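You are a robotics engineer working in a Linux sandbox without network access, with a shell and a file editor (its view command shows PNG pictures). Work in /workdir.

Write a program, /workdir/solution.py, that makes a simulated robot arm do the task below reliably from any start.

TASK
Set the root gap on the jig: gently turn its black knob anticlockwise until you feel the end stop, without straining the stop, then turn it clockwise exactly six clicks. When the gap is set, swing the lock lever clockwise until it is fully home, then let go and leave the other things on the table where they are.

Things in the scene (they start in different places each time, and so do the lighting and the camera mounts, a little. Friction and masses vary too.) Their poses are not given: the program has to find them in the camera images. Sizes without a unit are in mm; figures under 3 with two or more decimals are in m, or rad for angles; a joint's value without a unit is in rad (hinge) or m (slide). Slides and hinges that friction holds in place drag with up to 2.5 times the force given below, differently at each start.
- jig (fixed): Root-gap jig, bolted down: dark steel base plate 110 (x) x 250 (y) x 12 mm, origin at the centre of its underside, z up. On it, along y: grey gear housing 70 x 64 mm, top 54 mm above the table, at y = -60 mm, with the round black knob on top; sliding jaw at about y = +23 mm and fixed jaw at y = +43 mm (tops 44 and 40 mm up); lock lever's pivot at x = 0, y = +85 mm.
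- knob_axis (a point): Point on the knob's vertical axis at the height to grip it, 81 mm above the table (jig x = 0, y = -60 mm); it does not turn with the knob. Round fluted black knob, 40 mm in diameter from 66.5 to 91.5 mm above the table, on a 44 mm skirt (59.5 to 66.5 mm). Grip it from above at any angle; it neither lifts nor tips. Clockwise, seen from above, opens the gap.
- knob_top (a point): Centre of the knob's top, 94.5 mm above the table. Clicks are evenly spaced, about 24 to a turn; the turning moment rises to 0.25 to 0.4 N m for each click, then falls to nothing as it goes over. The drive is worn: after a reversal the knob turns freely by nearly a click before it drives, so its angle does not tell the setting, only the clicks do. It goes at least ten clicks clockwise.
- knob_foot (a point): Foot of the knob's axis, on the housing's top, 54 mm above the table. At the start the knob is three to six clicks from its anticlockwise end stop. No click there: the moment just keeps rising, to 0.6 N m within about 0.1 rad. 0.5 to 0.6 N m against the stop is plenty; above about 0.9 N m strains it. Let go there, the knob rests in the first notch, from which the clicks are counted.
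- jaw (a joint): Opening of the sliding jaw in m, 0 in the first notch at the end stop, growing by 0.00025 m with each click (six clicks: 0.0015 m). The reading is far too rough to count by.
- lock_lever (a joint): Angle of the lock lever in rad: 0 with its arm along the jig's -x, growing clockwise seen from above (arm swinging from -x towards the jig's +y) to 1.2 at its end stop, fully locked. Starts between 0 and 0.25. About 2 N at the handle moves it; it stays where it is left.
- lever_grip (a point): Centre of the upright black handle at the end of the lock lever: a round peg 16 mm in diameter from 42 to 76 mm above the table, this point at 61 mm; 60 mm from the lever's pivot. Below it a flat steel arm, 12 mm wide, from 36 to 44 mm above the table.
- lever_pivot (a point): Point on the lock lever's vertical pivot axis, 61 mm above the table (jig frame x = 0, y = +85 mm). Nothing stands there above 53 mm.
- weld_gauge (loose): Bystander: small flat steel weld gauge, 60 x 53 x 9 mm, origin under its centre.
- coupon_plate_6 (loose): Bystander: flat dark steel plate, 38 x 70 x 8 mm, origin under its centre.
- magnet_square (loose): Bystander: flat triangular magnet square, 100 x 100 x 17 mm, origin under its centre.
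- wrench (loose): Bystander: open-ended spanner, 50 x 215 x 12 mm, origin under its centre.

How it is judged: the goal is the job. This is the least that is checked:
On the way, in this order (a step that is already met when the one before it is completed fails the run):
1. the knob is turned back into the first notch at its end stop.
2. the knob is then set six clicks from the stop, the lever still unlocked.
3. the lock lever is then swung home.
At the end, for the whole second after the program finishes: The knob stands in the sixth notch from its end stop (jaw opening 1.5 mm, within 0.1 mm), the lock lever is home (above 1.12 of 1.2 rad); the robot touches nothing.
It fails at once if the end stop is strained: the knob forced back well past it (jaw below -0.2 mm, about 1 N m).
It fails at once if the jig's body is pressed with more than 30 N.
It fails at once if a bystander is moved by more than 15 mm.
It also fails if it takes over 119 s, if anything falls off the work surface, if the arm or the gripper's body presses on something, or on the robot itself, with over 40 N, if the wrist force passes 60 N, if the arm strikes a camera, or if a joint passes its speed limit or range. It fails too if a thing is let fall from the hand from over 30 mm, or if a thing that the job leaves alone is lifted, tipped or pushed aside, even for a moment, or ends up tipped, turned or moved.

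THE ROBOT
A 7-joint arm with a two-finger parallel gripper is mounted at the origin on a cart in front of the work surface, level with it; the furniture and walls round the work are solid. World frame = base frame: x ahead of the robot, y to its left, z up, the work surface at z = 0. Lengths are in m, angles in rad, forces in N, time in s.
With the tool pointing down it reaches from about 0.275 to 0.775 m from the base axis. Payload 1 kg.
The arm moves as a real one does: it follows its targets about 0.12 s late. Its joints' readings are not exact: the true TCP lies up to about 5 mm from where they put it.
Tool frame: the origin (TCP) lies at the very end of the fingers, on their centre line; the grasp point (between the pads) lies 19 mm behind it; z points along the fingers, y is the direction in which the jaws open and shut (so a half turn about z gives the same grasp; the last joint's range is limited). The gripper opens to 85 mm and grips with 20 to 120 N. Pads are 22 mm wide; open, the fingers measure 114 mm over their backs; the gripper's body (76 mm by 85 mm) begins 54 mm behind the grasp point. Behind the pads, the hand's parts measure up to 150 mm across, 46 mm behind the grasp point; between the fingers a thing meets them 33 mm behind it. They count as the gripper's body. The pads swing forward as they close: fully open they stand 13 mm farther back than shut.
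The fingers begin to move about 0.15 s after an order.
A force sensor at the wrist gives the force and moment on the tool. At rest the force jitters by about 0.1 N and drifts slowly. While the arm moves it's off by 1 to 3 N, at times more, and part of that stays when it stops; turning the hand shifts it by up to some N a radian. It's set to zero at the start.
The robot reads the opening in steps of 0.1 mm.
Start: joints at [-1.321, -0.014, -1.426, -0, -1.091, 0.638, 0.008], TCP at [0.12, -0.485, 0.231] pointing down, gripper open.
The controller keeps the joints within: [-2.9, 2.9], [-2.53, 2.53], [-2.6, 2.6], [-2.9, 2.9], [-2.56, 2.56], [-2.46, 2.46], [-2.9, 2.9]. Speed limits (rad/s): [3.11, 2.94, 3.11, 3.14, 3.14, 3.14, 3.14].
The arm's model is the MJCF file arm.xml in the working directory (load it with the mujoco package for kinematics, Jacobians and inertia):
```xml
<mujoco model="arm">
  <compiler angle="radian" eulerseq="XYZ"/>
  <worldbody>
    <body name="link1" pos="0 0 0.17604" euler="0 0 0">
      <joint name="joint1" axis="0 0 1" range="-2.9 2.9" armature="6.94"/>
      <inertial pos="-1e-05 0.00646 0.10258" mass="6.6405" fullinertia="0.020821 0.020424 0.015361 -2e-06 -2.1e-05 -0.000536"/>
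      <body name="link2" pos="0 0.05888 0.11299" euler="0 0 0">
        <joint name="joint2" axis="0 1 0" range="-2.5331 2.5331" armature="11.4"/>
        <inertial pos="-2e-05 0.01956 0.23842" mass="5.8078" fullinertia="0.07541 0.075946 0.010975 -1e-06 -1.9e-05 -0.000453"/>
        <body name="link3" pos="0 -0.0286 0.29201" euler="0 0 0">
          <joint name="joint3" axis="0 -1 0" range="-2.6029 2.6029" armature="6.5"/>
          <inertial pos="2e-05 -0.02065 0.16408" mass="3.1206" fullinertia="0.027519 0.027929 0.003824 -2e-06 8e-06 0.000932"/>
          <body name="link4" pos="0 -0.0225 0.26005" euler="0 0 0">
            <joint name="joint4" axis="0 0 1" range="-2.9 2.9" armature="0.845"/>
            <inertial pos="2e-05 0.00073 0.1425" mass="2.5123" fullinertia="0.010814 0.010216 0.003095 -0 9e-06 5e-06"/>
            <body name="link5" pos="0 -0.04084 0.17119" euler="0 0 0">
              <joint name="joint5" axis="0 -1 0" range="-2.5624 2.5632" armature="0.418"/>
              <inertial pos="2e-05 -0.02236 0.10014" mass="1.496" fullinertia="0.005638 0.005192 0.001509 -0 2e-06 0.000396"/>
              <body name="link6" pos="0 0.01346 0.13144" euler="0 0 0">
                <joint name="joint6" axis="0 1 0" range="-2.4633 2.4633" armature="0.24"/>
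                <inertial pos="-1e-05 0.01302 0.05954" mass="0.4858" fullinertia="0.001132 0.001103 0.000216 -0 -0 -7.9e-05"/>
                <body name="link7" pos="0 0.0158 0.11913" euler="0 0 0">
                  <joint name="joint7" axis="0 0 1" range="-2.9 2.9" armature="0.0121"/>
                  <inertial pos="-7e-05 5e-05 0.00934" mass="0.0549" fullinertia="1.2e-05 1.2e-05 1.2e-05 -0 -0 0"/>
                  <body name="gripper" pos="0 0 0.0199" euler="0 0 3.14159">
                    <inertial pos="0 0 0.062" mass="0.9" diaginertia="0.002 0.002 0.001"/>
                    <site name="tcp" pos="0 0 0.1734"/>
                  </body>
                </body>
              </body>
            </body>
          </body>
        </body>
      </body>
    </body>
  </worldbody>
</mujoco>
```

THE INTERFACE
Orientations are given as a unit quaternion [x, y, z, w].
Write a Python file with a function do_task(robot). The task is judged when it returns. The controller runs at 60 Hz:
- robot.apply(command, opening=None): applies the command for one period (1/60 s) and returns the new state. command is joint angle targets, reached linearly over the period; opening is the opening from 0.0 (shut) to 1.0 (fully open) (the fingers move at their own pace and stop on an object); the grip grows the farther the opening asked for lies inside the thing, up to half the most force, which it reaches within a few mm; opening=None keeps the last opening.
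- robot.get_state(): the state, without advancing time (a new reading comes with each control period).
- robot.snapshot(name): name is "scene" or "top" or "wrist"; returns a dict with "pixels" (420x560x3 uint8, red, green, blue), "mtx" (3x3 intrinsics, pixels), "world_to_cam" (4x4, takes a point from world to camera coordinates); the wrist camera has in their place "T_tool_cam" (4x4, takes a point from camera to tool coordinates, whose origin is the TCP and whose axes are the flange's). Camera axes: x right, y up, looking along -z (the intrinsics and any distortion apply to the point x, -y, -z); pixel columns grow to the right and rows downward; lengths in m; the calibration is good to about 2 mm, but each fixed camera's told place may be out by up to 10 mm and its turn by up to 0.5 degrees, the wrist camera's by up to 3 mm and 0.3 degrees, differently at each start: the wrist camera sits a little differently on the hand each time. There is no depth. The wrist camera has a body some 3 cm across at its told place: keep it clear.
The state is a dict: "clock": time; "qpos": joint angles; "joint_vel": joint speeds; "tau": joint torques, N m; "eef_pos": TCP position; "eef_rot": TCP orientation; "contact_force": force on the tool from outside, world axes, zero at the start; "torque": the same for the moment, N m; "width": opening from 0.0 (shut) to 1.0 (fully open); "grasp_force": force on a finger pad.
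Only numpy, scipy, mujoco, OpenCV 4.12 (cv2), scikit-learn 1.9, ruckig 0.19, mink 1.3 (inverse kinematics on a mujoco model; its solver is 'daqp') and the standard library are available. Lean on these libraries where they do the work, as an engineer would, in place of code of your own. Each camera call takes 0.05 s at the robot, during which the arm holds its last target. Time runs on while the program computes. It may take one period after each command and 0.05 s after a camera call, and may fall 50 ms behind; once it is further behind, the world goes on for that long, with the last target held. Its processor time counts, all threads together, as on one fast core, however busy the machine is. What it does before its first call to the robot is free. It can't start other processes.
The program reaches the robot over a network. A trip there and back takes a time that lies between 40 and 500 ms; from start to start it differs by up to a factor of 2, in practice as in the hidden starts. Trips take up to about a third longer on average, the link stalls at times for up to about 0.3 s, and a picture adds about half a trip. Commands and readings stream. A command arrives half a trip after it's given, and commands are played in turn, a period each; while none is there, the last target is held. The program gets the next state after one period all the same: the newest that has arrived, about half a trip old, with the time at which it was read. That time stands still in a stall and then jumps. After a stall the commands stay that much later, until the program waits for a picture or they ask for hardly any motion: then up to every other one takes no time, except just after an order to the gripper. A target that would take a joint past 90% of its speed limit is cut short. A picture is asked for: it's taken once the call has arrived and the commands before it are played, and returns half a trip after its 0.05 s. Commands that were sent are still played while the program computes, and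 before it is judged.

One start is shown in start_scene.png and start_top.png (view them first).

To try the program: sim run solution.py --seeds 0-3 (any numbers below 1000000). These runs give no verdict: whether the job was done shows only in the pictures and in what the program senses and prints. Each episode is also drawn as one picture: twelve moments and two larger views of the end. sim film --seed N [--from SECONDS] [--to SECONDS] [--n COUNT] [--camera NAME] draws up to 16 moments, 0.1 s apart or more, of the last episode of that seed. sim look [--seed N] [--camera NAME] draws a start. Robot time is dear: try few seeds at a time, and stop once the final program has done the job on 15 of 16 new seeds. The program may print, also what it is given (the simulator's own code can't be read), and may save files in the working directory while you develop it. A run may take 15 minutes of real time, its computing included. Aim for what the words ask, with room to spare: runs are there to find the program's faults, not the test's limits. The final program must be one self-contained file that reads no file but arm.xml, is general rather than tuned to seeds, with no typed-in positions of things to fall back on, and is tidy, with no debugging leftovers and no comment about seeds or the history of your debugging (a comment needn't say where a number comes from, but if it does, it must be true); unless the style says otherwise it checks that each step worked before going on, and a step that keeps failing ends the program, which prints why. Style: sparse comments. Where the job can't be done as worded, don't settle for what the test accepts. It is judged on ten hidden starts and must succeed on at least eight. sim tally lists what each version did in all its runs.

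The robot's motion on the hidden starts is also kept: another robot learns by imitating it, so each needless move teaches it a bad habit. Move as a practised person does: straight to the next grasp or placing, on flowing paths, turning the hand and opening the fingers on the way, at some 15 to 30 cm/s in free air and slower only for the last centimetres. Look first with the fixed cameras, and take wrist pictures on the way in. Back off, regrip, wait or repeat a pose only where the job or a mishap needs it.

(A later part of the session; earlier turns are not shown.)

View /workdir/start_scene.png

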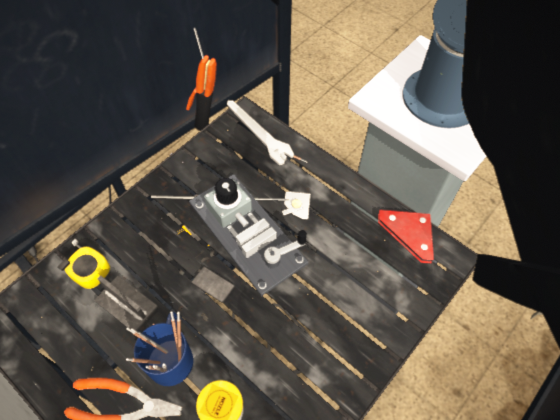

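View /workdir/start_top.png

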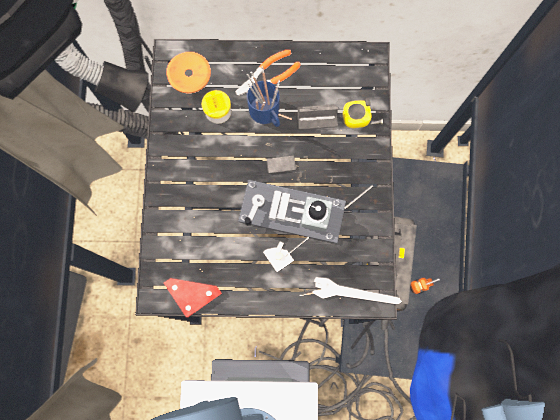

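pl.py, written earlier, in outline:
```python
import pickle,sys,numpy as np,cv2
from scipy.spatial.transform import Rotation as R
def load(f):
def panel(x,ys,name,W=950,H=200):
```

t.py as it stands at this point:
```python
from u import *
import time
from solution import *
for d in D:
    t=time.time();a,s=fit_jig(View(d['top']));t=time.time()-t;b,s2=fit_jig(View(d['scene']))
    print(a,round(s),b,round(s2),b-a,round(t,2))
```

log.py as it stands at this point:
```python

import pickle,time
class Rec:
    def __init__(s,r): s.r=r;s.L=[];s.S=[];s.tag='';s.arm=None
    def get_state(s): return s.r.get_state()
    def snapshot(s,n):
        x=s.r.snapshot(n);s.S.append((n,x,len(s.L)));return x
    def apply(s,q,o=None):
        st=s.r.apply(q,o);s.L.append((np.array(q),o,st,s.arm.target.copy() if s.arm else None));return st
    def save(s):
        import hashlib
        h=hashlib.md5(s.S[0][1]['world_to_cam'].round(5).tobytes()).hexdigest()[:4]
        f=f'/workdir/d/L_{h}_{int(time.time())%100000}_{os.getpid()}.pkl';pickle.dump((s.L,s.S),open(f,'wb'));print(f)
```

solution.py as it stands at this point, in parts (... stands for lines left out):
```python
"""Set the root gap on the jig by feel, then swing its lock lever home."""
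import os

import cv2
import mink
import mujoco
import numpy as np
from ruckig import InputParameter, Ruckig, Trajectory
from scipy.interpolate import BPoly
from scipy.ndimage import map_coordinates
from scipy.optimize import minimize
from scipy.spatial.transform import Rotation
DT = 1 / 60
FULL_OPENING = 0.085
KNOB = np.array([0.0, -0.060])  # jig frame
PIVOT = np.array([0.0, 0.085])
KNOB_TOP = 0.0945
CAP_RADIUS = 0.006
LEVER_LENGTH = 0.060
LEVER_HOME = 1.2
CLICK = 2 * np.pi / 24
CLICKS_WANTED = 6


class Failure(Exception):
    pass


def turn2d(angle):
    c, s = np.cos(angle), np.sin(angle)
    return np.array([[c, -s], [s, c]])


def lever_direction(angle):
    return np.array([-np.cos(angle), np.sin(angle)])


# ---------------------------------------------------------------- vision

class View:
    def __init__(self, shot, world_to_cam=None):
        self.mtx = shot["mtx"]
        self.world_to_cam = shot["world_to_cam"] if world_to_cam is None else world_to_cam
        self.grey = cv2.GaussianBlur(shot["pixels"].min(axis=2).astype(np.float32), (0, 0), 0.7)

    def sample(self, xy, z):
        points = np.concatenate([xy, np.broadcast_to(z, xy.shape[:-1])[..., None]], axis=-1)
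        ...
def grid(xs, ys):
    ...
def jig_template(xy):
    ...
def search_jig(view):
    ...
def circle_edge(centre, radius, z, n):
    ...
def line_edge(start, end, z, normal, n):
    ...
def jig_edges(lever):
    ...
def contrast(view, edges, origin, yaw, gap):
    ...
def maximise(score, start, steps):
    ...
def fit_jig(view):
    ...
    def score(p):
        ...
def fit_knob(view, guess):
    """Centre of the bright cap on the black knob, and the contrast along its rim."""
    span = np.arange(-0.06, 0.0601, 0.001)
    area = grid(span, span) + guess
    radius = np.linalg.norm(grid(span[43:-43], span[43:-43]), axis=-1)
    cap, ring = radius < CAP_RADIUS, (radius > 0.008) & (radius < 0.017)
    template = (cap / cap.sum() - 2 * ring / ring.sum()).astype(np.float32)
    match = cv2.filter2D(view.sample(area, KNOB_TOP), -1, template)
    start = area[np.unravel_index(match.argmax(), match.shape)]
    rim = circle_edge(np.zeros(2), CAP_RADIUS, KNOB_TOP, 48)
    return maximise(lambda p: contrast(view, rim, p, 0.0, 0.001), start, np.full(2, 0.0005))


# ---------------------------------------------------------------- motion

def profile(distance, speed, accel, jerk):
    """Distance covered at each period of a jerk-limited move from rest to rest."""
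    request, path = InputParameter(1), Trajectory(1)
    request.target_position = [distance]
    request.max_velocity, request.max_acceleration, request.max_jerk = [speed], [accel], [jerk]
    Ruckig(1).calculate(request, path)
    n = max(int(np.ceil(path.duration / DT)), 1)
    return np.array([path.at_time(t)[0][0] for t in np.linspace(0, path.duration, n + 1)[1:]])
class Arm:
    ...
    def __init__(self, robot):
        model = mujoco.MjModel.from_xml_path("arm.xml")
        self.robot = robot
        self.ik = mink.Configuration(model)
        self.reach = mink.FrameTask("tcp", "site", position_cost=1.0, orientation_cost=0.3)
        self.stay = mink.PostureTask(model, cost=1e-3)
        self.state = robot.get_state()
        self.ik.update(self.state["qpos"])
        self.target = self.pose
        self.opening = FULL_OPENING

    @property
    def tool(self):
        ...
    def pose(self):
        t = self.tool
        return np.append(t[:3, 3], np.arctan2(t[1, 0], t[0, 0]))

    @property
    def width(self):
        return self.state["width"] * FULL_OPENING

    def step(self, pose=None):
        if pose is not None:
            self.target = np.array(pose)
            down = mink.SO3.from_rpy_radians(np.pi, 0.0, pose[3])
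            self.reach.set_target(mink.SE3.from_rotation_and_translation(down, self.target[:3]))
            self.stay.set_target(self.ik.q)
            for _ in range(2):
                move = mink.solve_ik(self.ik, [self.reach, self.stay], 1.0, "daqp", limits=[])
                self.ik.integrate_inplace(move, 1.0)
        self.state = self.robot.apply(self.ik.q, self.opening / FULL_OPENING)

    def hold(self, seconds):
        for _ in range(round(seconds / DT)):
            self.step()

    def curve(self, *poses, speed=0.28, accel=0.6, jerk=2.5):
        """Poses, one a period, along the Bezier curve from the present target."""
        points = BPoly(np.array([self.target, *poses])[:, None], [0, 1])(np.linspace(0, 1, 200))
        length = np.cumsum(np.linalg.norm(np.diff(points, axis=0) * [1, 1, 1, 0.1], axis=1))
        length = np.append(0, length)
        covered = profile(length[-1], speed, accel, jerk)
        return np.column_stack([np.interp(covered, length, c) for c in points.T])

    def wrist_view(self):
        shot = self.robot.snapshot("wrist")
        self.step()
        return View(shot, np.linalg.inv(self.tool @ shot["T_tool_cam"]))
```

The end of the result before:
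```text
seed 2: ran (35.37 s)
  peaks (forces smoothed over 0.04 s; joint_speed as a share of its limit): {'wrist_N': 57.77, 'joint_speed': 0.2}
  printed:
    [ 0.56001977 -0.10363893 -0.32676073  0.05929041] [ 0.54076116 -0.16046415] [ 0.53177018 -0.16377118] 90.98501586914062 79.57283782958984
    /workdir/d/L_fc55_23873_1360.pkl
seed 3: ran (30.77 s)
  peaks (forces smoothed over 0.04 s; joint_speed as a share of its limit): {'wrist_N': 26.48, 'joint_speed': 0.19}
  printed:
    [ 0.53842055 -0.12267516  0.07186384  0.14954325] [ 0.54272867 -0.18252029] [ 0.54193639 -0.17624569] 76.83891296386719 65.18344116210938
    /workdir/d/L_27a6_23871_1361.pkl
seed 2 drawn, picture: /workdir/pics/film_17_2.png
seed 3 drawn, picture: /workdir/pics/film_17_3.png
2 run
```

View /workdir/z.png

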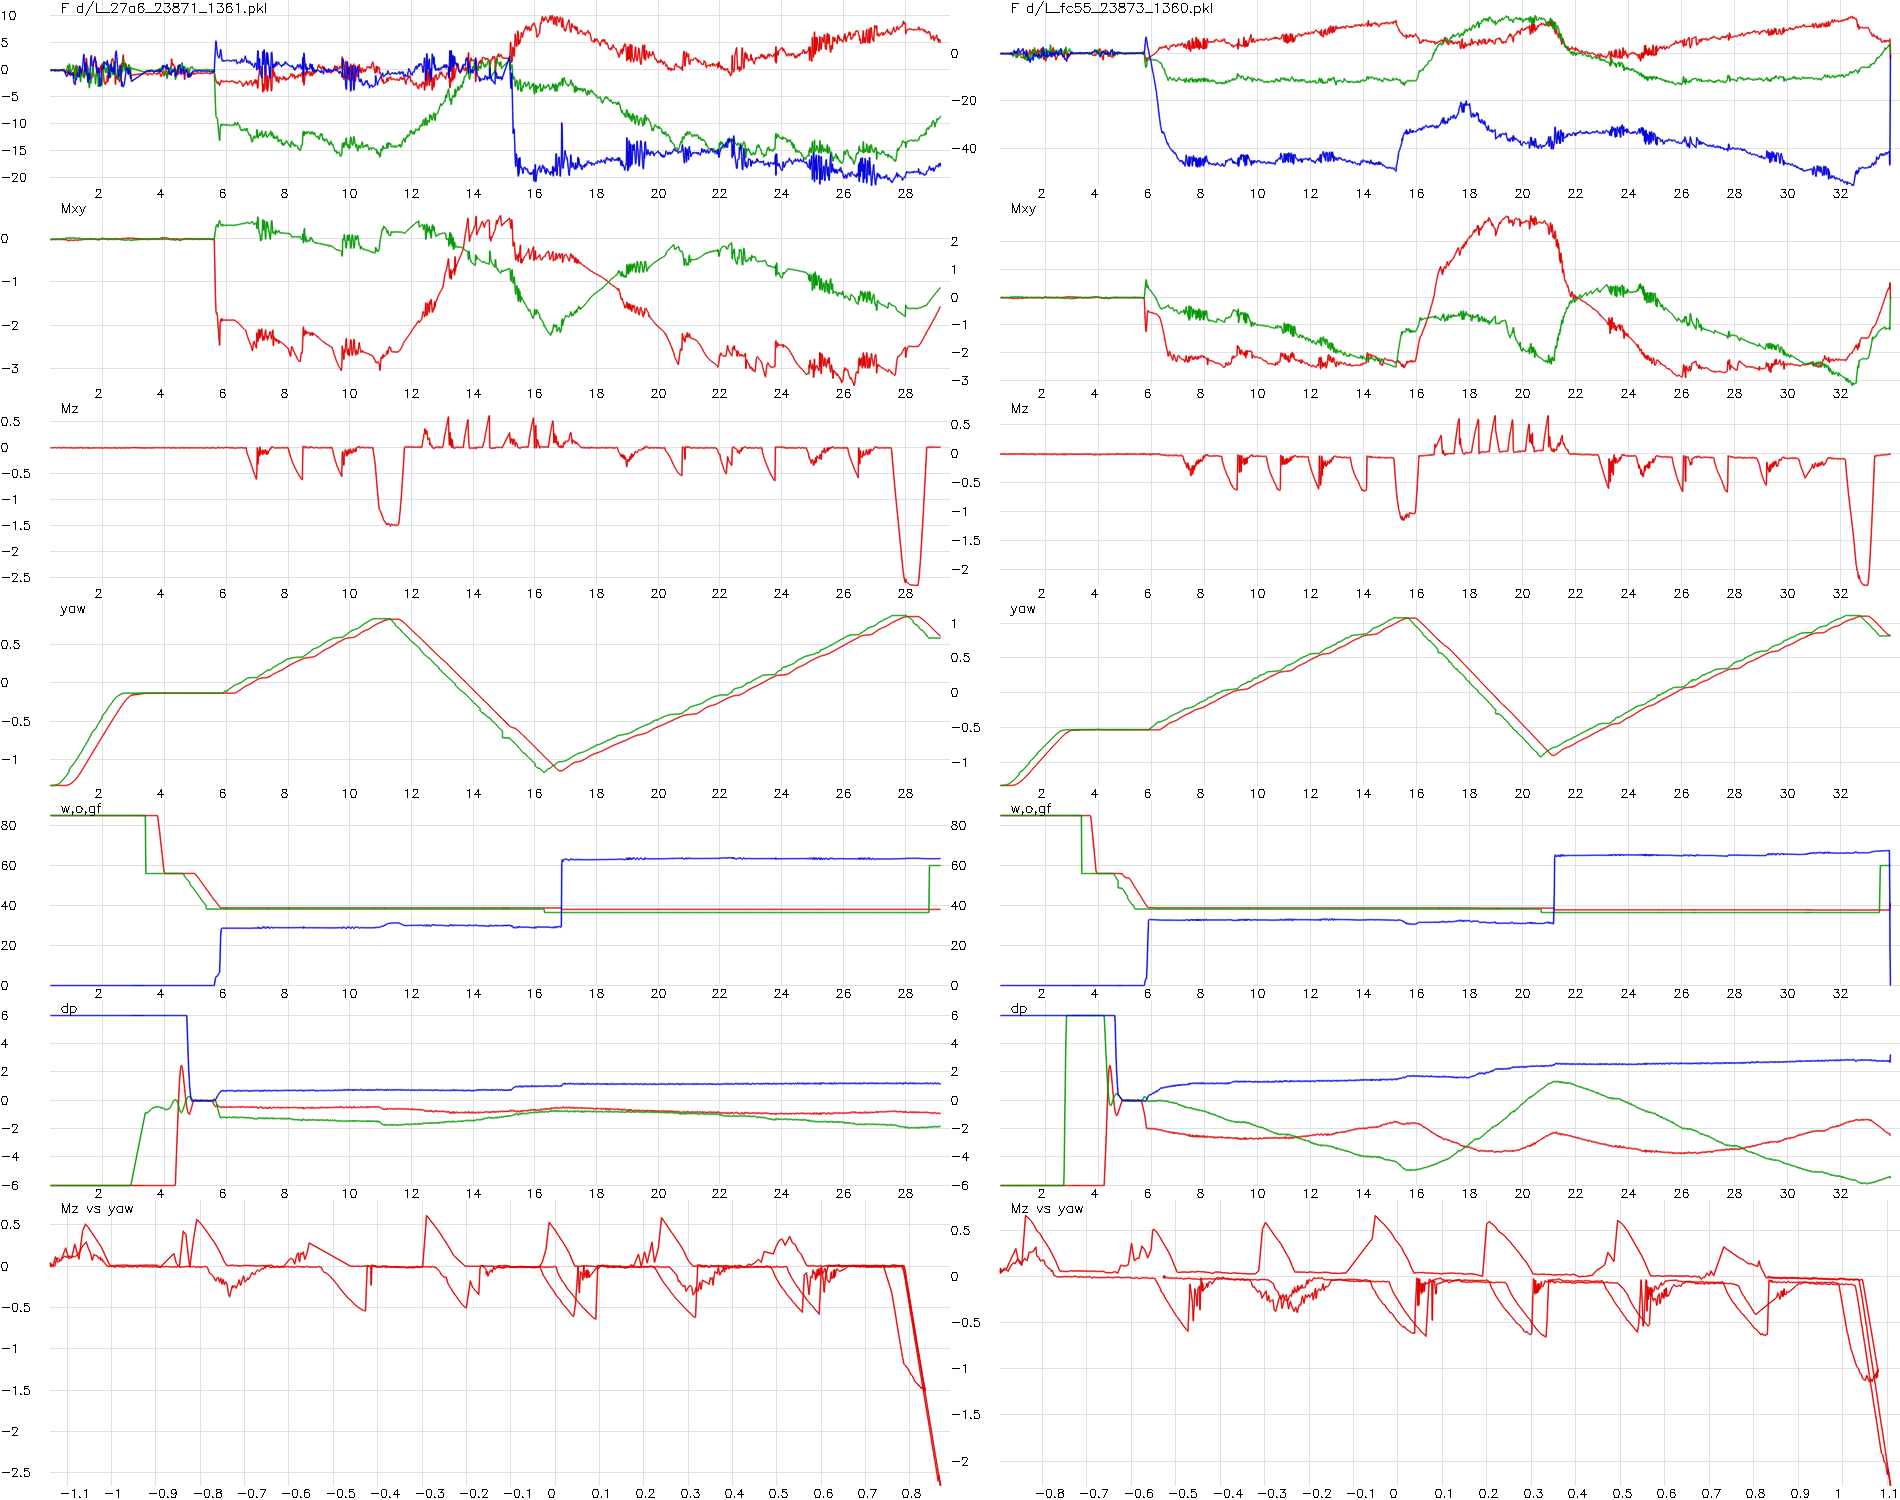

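```bash
cd /workdir; cat > t.py <<'E'
from pl import *;import glob,mujoco
np.set_printoptions(precision=3,suppress=True,linewidth=190)
m=mujoco.MjModel.from_xml_path('arm.xml');dd=mujoco.MjData(m)
ims=[]
for f in sorted(glob.glob('d/L_*')):
    d=load(f);L,_=pickle.load(open(f,'rb'));t=d['t']
    qc=np.array([l[0] for l in L]);tau=np.array([l[2]['tau'] for l in L]);G=[];JF=[]
    for q,F,M in zip(d['q'],d['F'],d['M']):
        dd.qpos=q;mujoco.mj_forward(m,dd);G.append(dd.qfrc_bias.copy())
    G=np.array(G);k=(t>4.9)
    ims.append(np.vstack([panel(t[k],[(qc-d['q'])[k,j]*1e3,(tau-G)[k,j]],f'j{j+1} err mrad, tau-g',H=220) for j in (0,1,2,3,4,5)]+[panel(t[k],d['F'][k].T,'F')]))
    mz=-(d['M'][:,2]-d['M'][(t>5)&(t<5.5),2].mean());y=d['yaw']
    i=0;v=np.gradient(d['tg'][:,3])
    while i<len(t)-40:
        if t[i]>6 and mz[i]>.13 and mz[i-25:i-8].max()<.11:
            print(round(t[i],2),'yaw',round(y[i],3),np.interp(y[i]+np.arange(-.03,.061,.01),np.maximum.accumulate(y[i-25:i+40]+np.arange(65)*1e-7),mz[i-25:i+40]));i+=40
        i+=1
cv2.imwrite('z.png',np.hstack(ims))
cv2.imwrite('m_w.png',np.hstack([cv2.resize(load(f)['S'][1][1]['pixels'][:,:,::-1],None,fx=1.6,fy=1.6) for f in glob.glob('d/L_*')]))
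E
python t.py
```

View /workdir/z.png

View /workdir/m_w.png

```text
6.68 yaw -0.023 [0.002 0.003 0.031 0.144 0.226 0.305 0.379 0.457 0.517 0.587]
8.07 yaw 0.242 [-0.002 -0.002  0.084  0.174  0.246  0.319  0.385  0.443  0.5    0.552]
9.47 yaw 0.498 [ 0.    -0.007  0.029  0.141  0.231  0.302  0.377  0.438  0.501  0.409]
10.81 yaw 0.758 [-0.003 -0.007  0.141  0.316  0.634  0.96   1.191  1.27   1.362  1.43 ]
18.78 yaw -0.766 [0.003 0.003 0.093 0.171 0.153 0.204 0.351 0.246 0.2   0.15 ]
20.32 yaw -0.505 [-0.005  0.049  0.086  0.144  0.202  0.271  0.336  0.393  0.447  0.492]
22.0 yaw -0.243 [0.005 0.046 0.117 0.196 0.286 0.365 0.439 0.491 0.202 0.276]
23.39 yaw 0.012 [0.005 0.003 0.022 0.146 0.225 0.3   0.371 0.434 0.496 0.549]
24.87 yaw 0.277 [0.003 0.004 0.065 0.177 0.232 0.268 0.252 0.256 0.247 0.18 ]
26.18 yaw 0.532 [0.002 0.006 0.011 0.133 0.217 0.295 0.362 0.432 0.495 0.558]
27.57 yaw 0.789 [-0.001 -0.002 -0.     0.158  0.496  0.828  1.154  1.48   1.803  2.135]
7.24 yaw -0.321 [0.022 0.029 0.056 0.131 0.159 0.18  0.228 0.294 0.277 0.325]
8.68 yaw -0.057 [0.034 0.033 0.041 0.132 0.209 0.279 0.338 0.389 0.453 0.51 ]
10.37 yaw 0.212 [0.038 0.039 0.046 0.14  0.229 0.3   0.361 0.419 0.476 0.521]
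11.93 yaw 0.467 [0.049 0.045 0.042 0.132 0.204 0.285 0.349 0.424 0.481 0.541]
13.52 yaw 0.736 [0.059 0.059 0.055 0.139 0.23  0.3   0.36  0.413 0.473 0.533]
15.16 yaw 0.996 [0.061 0.055 0.066 0.242 0.522 0.75  0.909 1.018 1.111 1.108]
22.91 yaw -0.535 [0.011 0.013 0.039 0.132 0.221 0.3   0.378 0.447 0.518 0.578]
24.32 yaw -0.273 [0.028 0.031 0.064 0.152 0.236 0.249 0.27  0.357 0.303 0.262]
25.65 yaw -0.014 [0.05  0.047 0.049 0.14  0.228 0.305 0.38  0.445 0.504 0.56 ]
27.23 yaw 0.25 [0.057 0.057 0.063 0.153 0.238 0.311 0.37  0.435 0.501 0.563]
28.88 yaw 0.507 [0.062 0.065 0.087 0.133 0.213 0.31  0.385 0.449 0.508 0.272]
30.42 yaw 0.768 [0.069 0.073 0.085 0.135 0.22  0.294 0.373 0.387 0.348 0.309]
32.17 yaw 1.03 [0.081 0.081 0.083 0.182 0.496 0.799 1.125 1.433 1.746 1.97 ]
```

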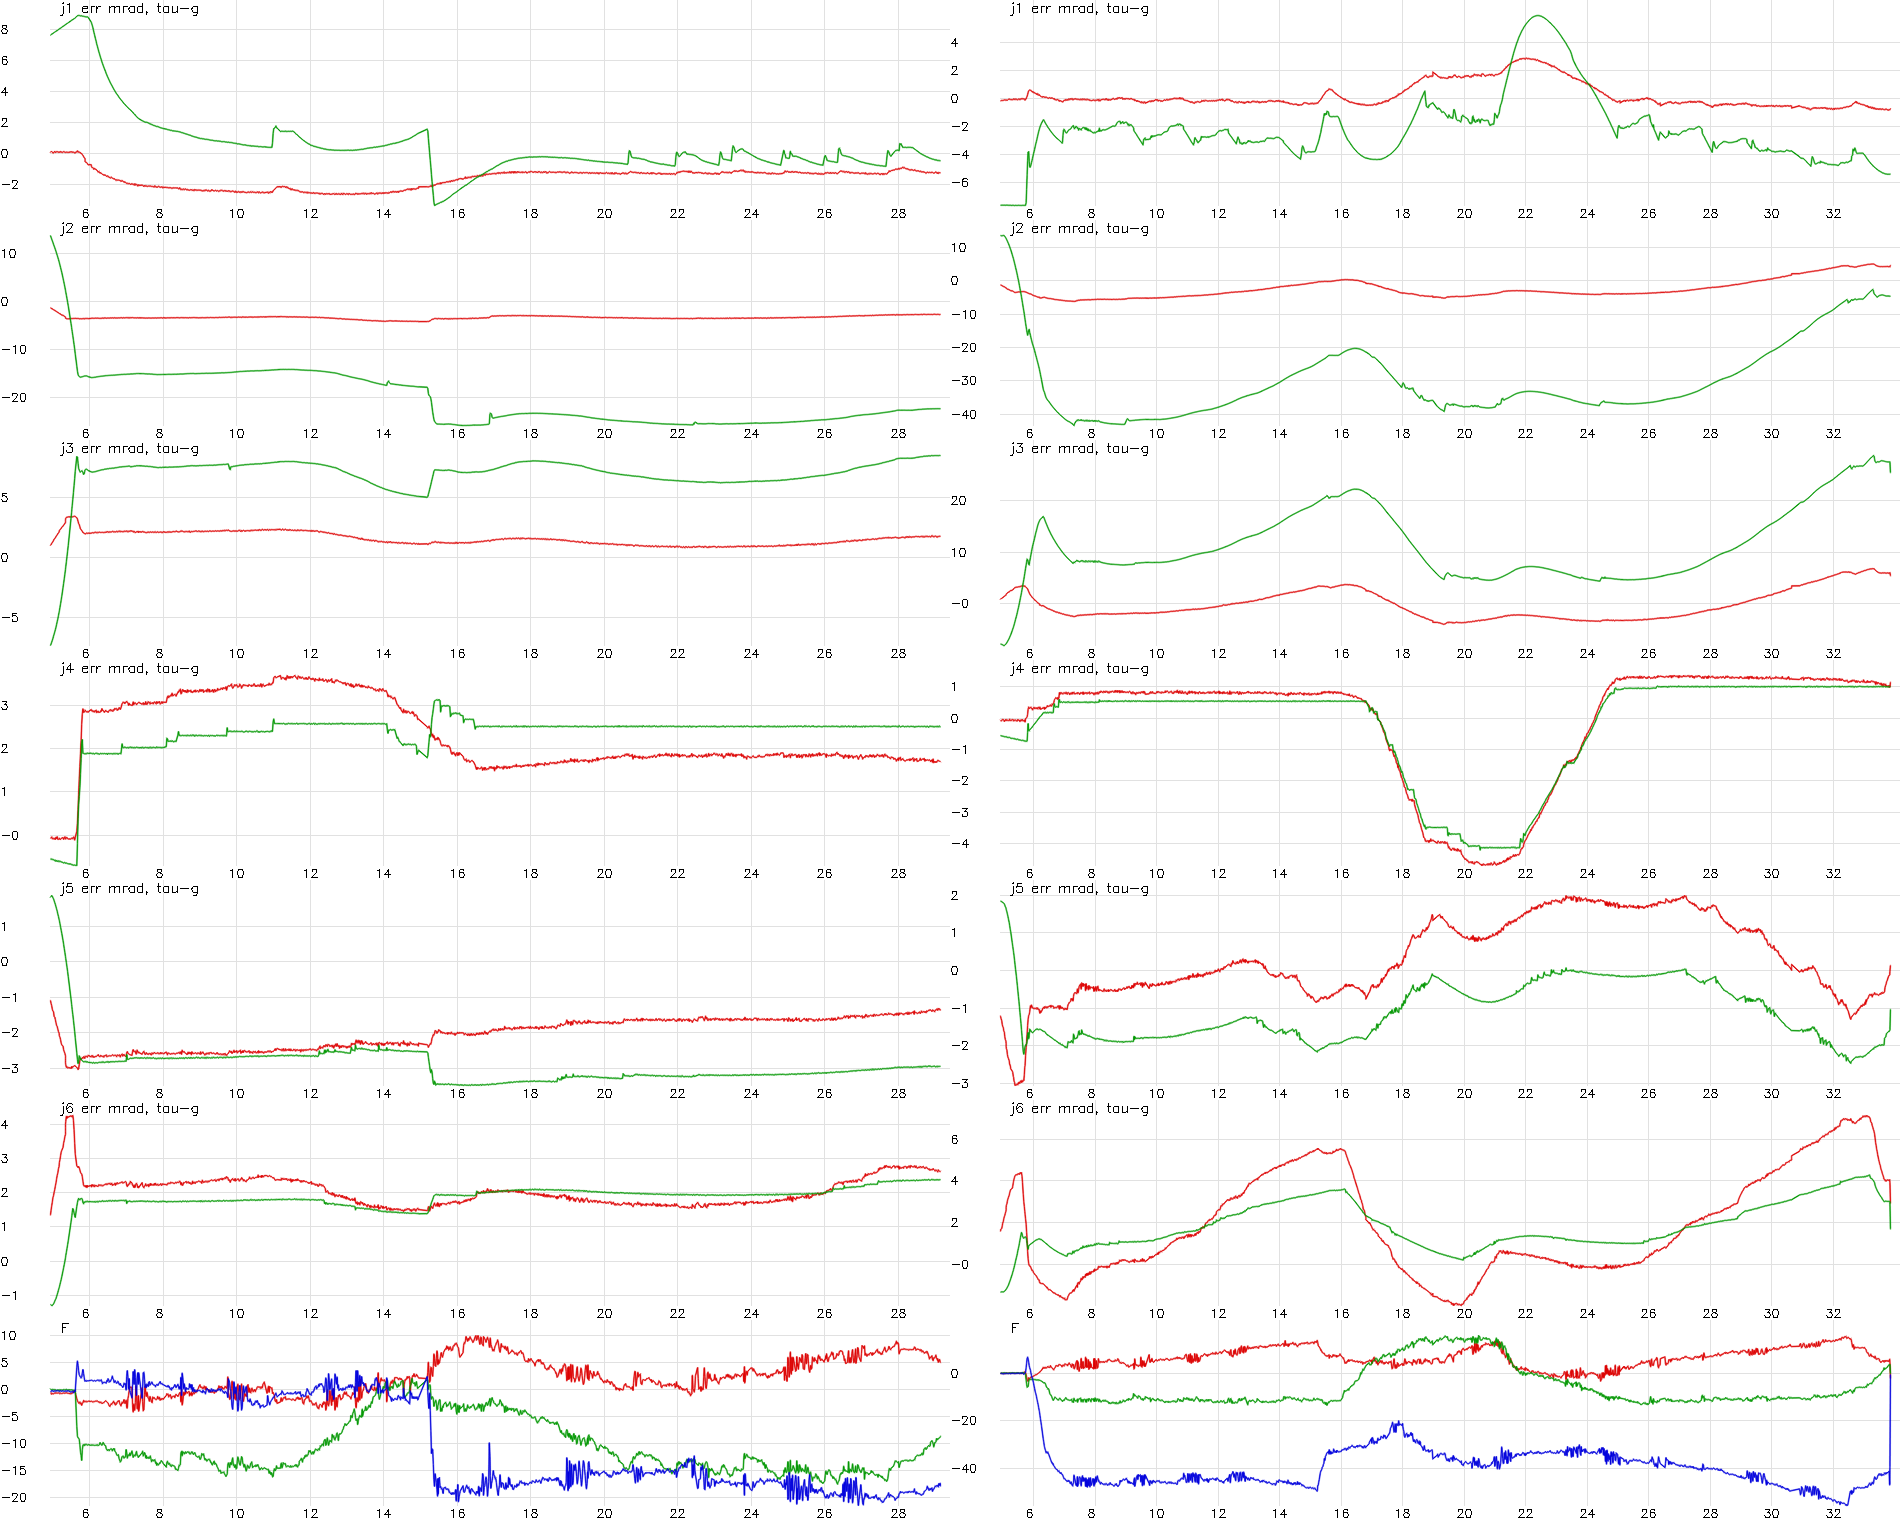

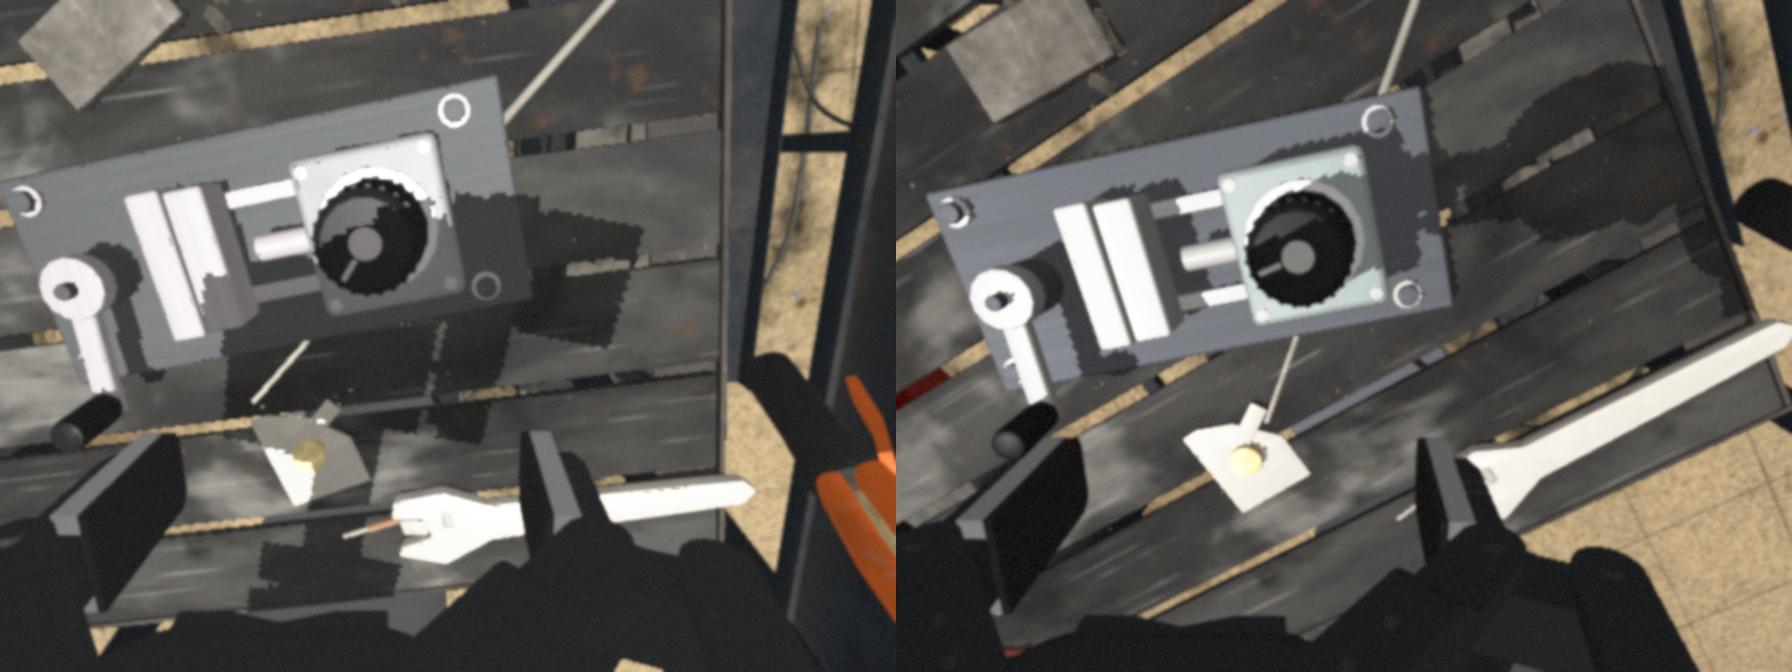

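```bash
cd /workdir; python - <<'E'
s=open('solution.py').read()
s=s.replace("import os\n\nimport cv2","import cv2")
s=s.replace('''CLICKS_WANTED = 6
''','''CLICKS_WANTED = 6
CLICKS_AT_LEAST = 3  # between the start and the end stop

# The end stop begins where the next click would. A click can stick to over
# 0.6 N m, so the two are told apart by how steeply the moment rises.
STOP_SLOPE = 32.0  # N m/rad
CLICK_SLOPE = 7.0

LOOK_Z, KNOB_Z, HANDLE_Z = 0.160, 0.069, 0.053
KNOB_OPEN, KNOB_SHUT = 0.060, 0.035
HANDLE_OPEN, HANDLE_SHUT = 0.044, 0.0145
TRIES = 3
''')
s=s.replace('''        self.grey = cv2.GaussianBlur(shot["pixels"].min(axis=2).astype(np.float32), (0, 0), 0.7)
''','''        self.grey = cv2.GaussianBlur(shot["pixels"].min(axis=2).astype(np.float32), (0, 0), 0.7)
        if through_shadows:
            self.grey = 100 * np.log(self.grey + 10)
''').replace("world_to_cam=None):","world_to_cam=None, through_shadows=False):")
s=s.replace('np.linalg.inv(self.tool @ shot["T_tool_cam"]))','np.linalg.inv(self.tool @ shot["T_tool_cam"]), through_shadows=True)')
s=s.replace('''    span = np.arange(-0.06, 0.0601, 0.001)''','''    span = np.arange(-50, 51) * 0.001''').replace("span[43:-43], span[43:-43]","span[33:-33], span[33:-33]")
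s=s.replace("(cap / cap.sum() - 2 * ring / ring.sum())","(cap / cap.sum() - 1.5 * ring / ring.sum())")
s=s.replace('''

# ---------------------------------------------------------------- motion
''','''

def find_jig(robot):
    for _ in range(TRIES):
        fits = [fit_jig(View(robot.snapshot(name))) for name in ("top", "scene")]
        clear = [pose for pose, quality in fits if quality > 50]
        if clear and np.all(np.ptp(clear, axis=0) < [0.04, 0.04, 0.08, 0.15]):
            return np.mean(clear, axis=0)
    raise Failure("the fixed cameras do not show the jig clearly")


# ---------------------------------------------------------------- motion
''')
s=s.replace('''        self.opening = FULL_OPENING

''','''        self.opening = FULL_OPENING
        self.tare()

''',1)
s=s.replace('''    def step(self, pose=None):''','''    @property
    def force(self):
        return self.state["contact_force"] - self.zero_force

    @property
    def moment(self):
        return self.state["torque"][2] - self.zero_moment

    def tare(self):
        self.zero_force = np.array(self.state["contact_force"])
        self.zero_moment = self.state["torque"][2]

    def give(self):
        """One period's shift of the target, yielding to the force on the hand."""
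        excess = self.force - np.clip(self.force, -4, 4)
        return np.append(excess * [2e-4, 2e-4, 1e-4] * DT, 0)

    def step(self, pose=None):''')
a=s.index("    def curve(");b=s.index("    def wrist_view")
s=s[:a]+'''    def move(self, *poses, speed=0.28, guarded=True):
        """Follow the Bezier curve from the present target; poses[-1] is its end."""
        points = BPoly(np.array([self.target, *poses])[:, None], [0, 1])(np.linspace(0, 1, 200))
        pieces = np.linalg.norm(np.diff(points, axis=0) * [1, 1, 1, 0.1], axis=1)
        length = np.append(0, np.cumsum(pieces))
        for covered in profile(length[-1], speed, 0.6, 2.5):
            self.step([np.interp(covered, length, c) for c in points.T])
            if guarded and np.linalg.norm(self.force) > 20:
                raise Failure("the hand met something on its way")

    def grip(self, opening, diameter):
        """Close softly on a fixed round thing, rising a little as the pads swing forward."""
        widths = np.linspace(self.opening, opening, 36)
        for i, self.opening in enumerate(widths):
            self.step(self.target + self.give() + [0, 0, 0.001 / len(widths), 0])
            if i == len(widths) // 2:
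                self.tare()
        for _ in range(90):
            self.step(self.target + self.give())
            if self.state["grasp_force"] > 10 and abs(self.width - diameter) < 0.003:
                return
        raise Failure(f"the fingers closed to {self.width * 1000:.0f} mm, not {diameter * 1000:.0f}")

    def release(self, opening):
        clear = min(self.width + 0.004, opening - 0.001)
        self.opening = opening
        for _ in range(120):
            self.step()
            if self.width > clear:
                return
        raise Failure("the fingers did not open")

'''+s[b:]
s+='''

def above(pose, z):
    return np.array([pose[0], pose[1], z, pose[3]])


def next_speed(speed, room, top, accel):
    """Speed for the next period, such that the motion can end within `room`."""
    room = max(room, 0.0)
    return min(top, speed + accel * DT, np.sqrt(2 * accel * room), 15 * room)


# ---------------------------------------------------------------- knob

class Turn:
    """One turn of the held knob. Angles and moments count positive in its direction."""

    def __init__(self, arm, sign):
        self.arm, self.sign = arm, sign
        self.speed = self.idle_moment = 0.0
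        self.onsets = []  # angles at which the moment began to rise
        self.poses = [arm.pose]
        self.trace = [(sign * arm.pose[3], -sign * arm.moment)]
        self.deadline = arm.state["clock"] + 25

    @property
    def angle(self):
        return self.trace[-1][0]

    @property
    def moment(self):
        return self.trace[-1][1] - self.idle_moment

    def advance(self, limit, top_speed):
        arm = self.arm
        self.speed = next_speed(self.speed, limit - self.sign * arm.target[3], top_speed, 2.5)
        clock = arm.state["clock"]
        arm.step(arm.target + arm.give() + [0, 0, 0, self.sign * self.speed * DT])
        if arm.state["clock"] > self.deadline:
            raise Failure("turning the knob took too long")
        if arm.state["clock"] > clock:
            self.poses.append(arm.pose)
            self.trace.append((self.sign * self.poses[-1][3], -self.sign * arm.moment))
            self.watch_for_onset()

    def watch_for_onset(self):
        angles, moments = np.array(self.trace[-150:]).T
        before = moments[(angles > self.angle - 0.075) & (angles < self.angle - 0.03)]
        if len(before) < 3 or np.ptp(before) > 0.05 or abs(before.mean()) > 0.15:
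            return
        self.idle_moment = before.mean()
        level = self.idle_moment + 0.1
        fresh = not self.onsets or self.angle - self.onsets[-1] > 0.75 * CLICK
        if fresh and moments[-2] < level <= moments[-1] and angles[-1] - angles[-2] < 0.025:
            self.onsets.append(np.interp(level, moments[-2:], angles[-2:]) - 0.009)

    def axis(self):
        """The point that the hand has turned about."""
        poses = np.array(self.poses)
        basis = np.column_stack([np.ones(len(poses)), np.exp(1j * poses[:, 3])])
        centre = np.linalg.lstsq(basis, poses[:, 0] + 1j * poses[:, 1], rcond=None)[0][0]
        return np.array([centre.real, centre.imag])


def take_knob(arm, guess, yaw):
    look = np.array([*(guess - turn2d(yaw) @ [0.045, 0]), LOOK_Z, yaw])
    arm.opening = KNOB_OPEN
    arm.move(above((arm.target + look) / 2, arm.target[2] + 0.06), look)
    for attempt in range(TRIES):
        arm.hold(0.1)
        centre, quality = fit_knob(arm.wrist_view(), guess)
        try:
            if quality < 50:
                raise Failure("the wrist camera does not show the knob clearly")
            grasp = np.array([*centre, KNOB_Z, yaw])
            arm.move(above(grasp, 0.145), above(grasp, 0.125), grasp, speed=0.18)
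            arm.grip(KNOB_SHUT, 0.039)
            return
        except Failure:
            arm.release(KNOB_OPEN)
            aside = look + [*(turn2d(yaw) @ [-0.015 * (attempt + 1), 0]), 0, 0]
            arm.move(above(arm.target, LOOK_Z), aside, guarded=False)
            if attempt == TRIES - 1:
                raise


def turn_to_stop(arm, sure_clicks):
    """Turn anticlockwise to the end stop; returns the yaw at which it begins.

    Readings come late, so the wrist is never sent farther than a stop could bear.
    """
    turn = Turn(arm, +1)
    start = turn.angle
    while True:
        angle, moment = turn.angle, turn.moment
        limit = max(angle + (0.68 - moment) / STOP_SLOPE, start + sure_clicks * CLICK - 0.04)
        if moment > 0.76:
            return turn.onsets[-1] if turn.onsets else angle
        if turn.onsets:
            onset = turn.onsets[-1] + CLICK * np.round((angle - turn.onsets[-1]) / CLICK)
            depth = angle - onset
            if moment > 0.48 and -0.02 < depth < 0.035:
                return onset
            if depth < -0.004 and moment < 0.3:
                limit = max(limit, onset - 0.004 + 0.65 / STOP_SLOPE)
            elif depth > 0.015 and moment < 0.1 + 12 * depth:
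                limit = max(limit, angle + (0.85 - moment) / CLICK_SLOPE)
        if angle - start > 8 * CLICK:
            raise Failure("no end stop was felt")
        turn.advance(limit, 0.4)


def count_clicks(arm, stop_yaw):
    """Turn clockwise into the wanted notch; returns the knob's axis, or None if unsure."""
    turn = Turn(arm, -1)
    first = -stop_yaw + 0.8 * CLICK  # onset of the first click, until one has been felt
    goal = first + 2 * CLICK
    while turn.angle < goal - 0.015:
        if turn.onsets:
            # Clicks that passed during a stall of the link are counted by their spacing.
            first = turn.onsets[-1] - CLICK * np.round((turn.onsets[-1] - first) / CLICK)
            goal = first + (CLICKS_WANTED - 0.25) * CLICK
        if turn.moment > 1.0:
            raise Failure("the knob jams when turned clockwise")
        turn.advance(min(goal, turn.angle + CLICK), 0.45)

    angles, moments = np.array(turn.trace).T
    clicks = (angles - first) / CLICK
    felt = set(np.floor(clicks[moments > turn.idle_moment + 0.15] + 0.2))
    unseen = set(np.round((clicks[1:] + clicks[:-1])[np.diff(angles) > 0.05] / 2 - 0.25))
    wanted = set(range(CLICKS_WANTED))
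    felt = {k for k in felt if k >= 0}
    if felt <= wanted <= felt | unseen and abs(turn.moment) < 0.15:
        return turn.axis()
    return None


def set_gap(arm):
    for sure_clicks in (CLICKS_AT_LEAST, 0):
        axis = count_clicks(arm, turn_to_stop(arm, sure_clicks))
        if axis is not None:
            return axis
    raise Failure("the clicks could not be counted")


# ---------------------------------------------------------------- lever

class Lever:
    def __init__(self, knob_axis, jig_yaw):
        self.pivot = knob_axis + turn2d(jig_yaw) @ (PIVOT - KNOB)
        self.jig_yaw = jig_yaw

    def grasp(self, angle):
        handle = self.pivot + LEVER_LENGTH * lever_direction(angle - self.jig_yaw)
        return np.array([*handle, HANDLE_Z, self.jig_yaw - angle])

    def angle_at(self, pose):
        x, y = (pose[:2] - self.pivot) @ turn2d(self.jig_yaw)
        return np.arctan2(y, -x)


def take_handle(arm, lever, angle):
    for attempt in range(TRIES):
        grasp = lever.grasp(angle)
        lift = above(arm.target, 0.145)
        try:
            arm.move(lift, lift, above(grasp, 0.135), above(grasp, 0.125), grasp, speed=0.22)
            arm.grip(HANDLE_SHUT, 0.016)
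            return
        except Failure:
            arm.release(KNOB_OPEN)
            arm.move(above(arm.target, 0.12), guarded=False)
            if attempt == TRIES - 1:
                raise


def swing_home(arm, lever, angle):
    """Swing the held lever, creeping over the last bit until its stop is felt."""
    creep_from, speed = LEVER_HOME - 0.06, 0.0
    offset = arm.target - lever.grasp(angle)
    pushes = [0.0] * 4
    for _ in range(round(8 / DT)):
        reached = lever.angle_at(arm.pose)
        ahead = np.array([*lever_direction(reached - lever.jig_yaw + np.pi / 2), 0, 0])
        pushes.append(arm.moment / LEVER_LENGTH - arm.force @ ahead[:3])
        push = np.mean(pushes[-4:])
        if push > 10 and reached > LEVER_HOME - 0.12:
            return
        if push > 25 or angle > LEVER_HOME + 0.25:
            break
        creep = next_speed(speed, reached + 0.1 - angle, 0.11, 3.0)
        speed = max(creep, next_speed(speed, creep_from - angle, 1.2, 3.0))
        angle += speed * DT
        give = arm.give()
        offset += give - (give @ ahead) * ahead
        arm.step(lever.grasp(angle) + offset)
    raise Failure(f"the lever did not meet its end stop (it is at {reached:.2f} rad)")


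def do_task(robot):
    arm = Arm(robot)
    try:
        *origin, jig_yaw, lever_angle = find_jig(robot)
        # The yaw leaves the last joint room for the longest turn back.
        take_knob(arm, origin + turn2d(jig_yaw) @ KNOB, np.clip(jig_yaw, -0.8, 0.2))
        lever = Lever(set_gap(arm), jig_yaw)
        arm.release(KNOB_OPEN)
        take_handle(arm, lever, lever_angle)
        swing_home(arm, lever, lever_angle)
        print("Gap set and lever home.")
    except Failure as failure:
        print(f"Stopped: {failure}.")
    if arm.target[2] < 0.1:
        arm.release(arm.width + 0.025)
        arm.move(above(arm.target, 0.13), speed=0.2, guarded=False)
'''
s=s.replace("HANDLE_OPEN, HANDLE_SHUT = 0.044, 0.0145","HANDLE_SHUT = 0.0145")
open('solution.py','w').write(s)
E
cat > dev.py <<'E'

_do=do_task
def _wrap(name):
    f=globals()[name]
    def g(*a,**k):
        x=f(*a,**k);print(name,round(REC.get_state()['clock'],2),x);return x
    globals()[name]=g
for _n in ['fit_jig','fit_knob','take_knob','turn_to_stop','count_clicks','take_handle','swing_home']: _wrap(_n)
_ai=Arm.__init__
def _init(self,robot): _ai(self,robot);robot.arm=self
Arm.__init__=_init
def do_task(robot):
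    global REC
    np.set_printoptions(precision=4,suppress=True)
    REC=Rec(robot)
    try:
        _do(REC);REC.arm.hold(.3);REC.snapshot('wrist');REC.arm.step();REC.snapshot('scene')
    finally: REC.save()
E
sed -i 's/^import pickle,time/import pickle,time,os/' log.py
cat > t.py <<'E'
from pl import *;import glob
from solution import *
for f in glob.glob('d/L_*')+glob.glob('old/L_*'):
    d=load(f);n,s,i=d['S'][1];T=np.eye(4);T[:3,:3]=d['R'][i];T[:3,3]=d['p'][i]
    j,_=fit_jig(View(d['S'][0][1]))
    print(fit_knob(View(s,np.linalg.inv(T@s['T_tool_cam']),True),j[:2]+turn2d(j[2])@KNOB))
E
python t.py; mv d/L_* old; cat solution.py log.py dev.py > x.py; sim run x.py --seeds 2-3;  python pl.py d/L_*
```

View /workdir/z.png

```text
(array([ 0.54186273, -0.1762981 ]), np.float64(73.57949829101562))
(array([ 0.53173913, -0.16384318]), np.float64(96.0728988647461))
(array([ 0.6021718 , -0.15041253]), np.float64(84.78398895263672))
(array([ 0.5916838 , -0.06426257]), np.float64(70.8787841796875))
(array([ 0.6021718 , -0.15041253]), np.float64(84.78398895263672))
seed 2: ran (27.22 s)
  peaks (forces smoothed over 0.04 s; joint_speed as a share of its limit): {'wrist_N': 23.3, 'joint_speed': 0.39}
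  printed:
    fit_jig 0.28 (array([ 0.56  , -0.1036, -0.3268,  0.0593]), np.float64(90.98501586914062))
    fit_jig 0.6 (array([ 0.5517, -0.0925, -0.3286,  0.0244]), np.float64(108.28784942626953))
    fit_knob 3.63 (array([ 0.5314, -0.1643]), np.float64(86.10601043701172))
    take_knob 5.78 None
    turn_to_stop 12.72 1.1269637200839255
    count_clicks 17.06 [ 0.5327 -0.1656]
    take_handle 20.33 None
    swing_home 23.35 None
    Gap set and lever home.
    /workdir/d/L_fc55_24082_1464.pkl
seed 3: ran (24.04 s)
  peaks (forces smoothed over 0.04 s; joint_speed as a share of its limit): {'wrist_N': 25.26, 'joint_speed': 0.4}
  printed:
    fit_jig 0.27 (array([ 0.5384, -0.1227,  0.0719,  0.1495]), np.float64(76.83891296386719))
    fit_jig 0.62 (array([ 0.5411, -0.1135,  0.0584,  0.1112]), np.float64(113.04334259033203))
    fit_knob 3.69 (array([ 0.5419, -0.1765]), np.float64(71.6185302734375))
    take_knob 5.75 None
    turn_to_stop 9.12 0.903251488380374
    count_clicks 13.53 [ 0.5421 -0.1778]
    take_handle 16.97 None
    swing_home 19.98 None
    Gap set and lever home.
    /workdir/d/L_27a6_24079_1465.pkl
seed 2 drawn, picture: /workdir/pics/film_19_2.png
seed 3 drawn, picture: /workdir/pics/film_19_3.png
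2 run
```

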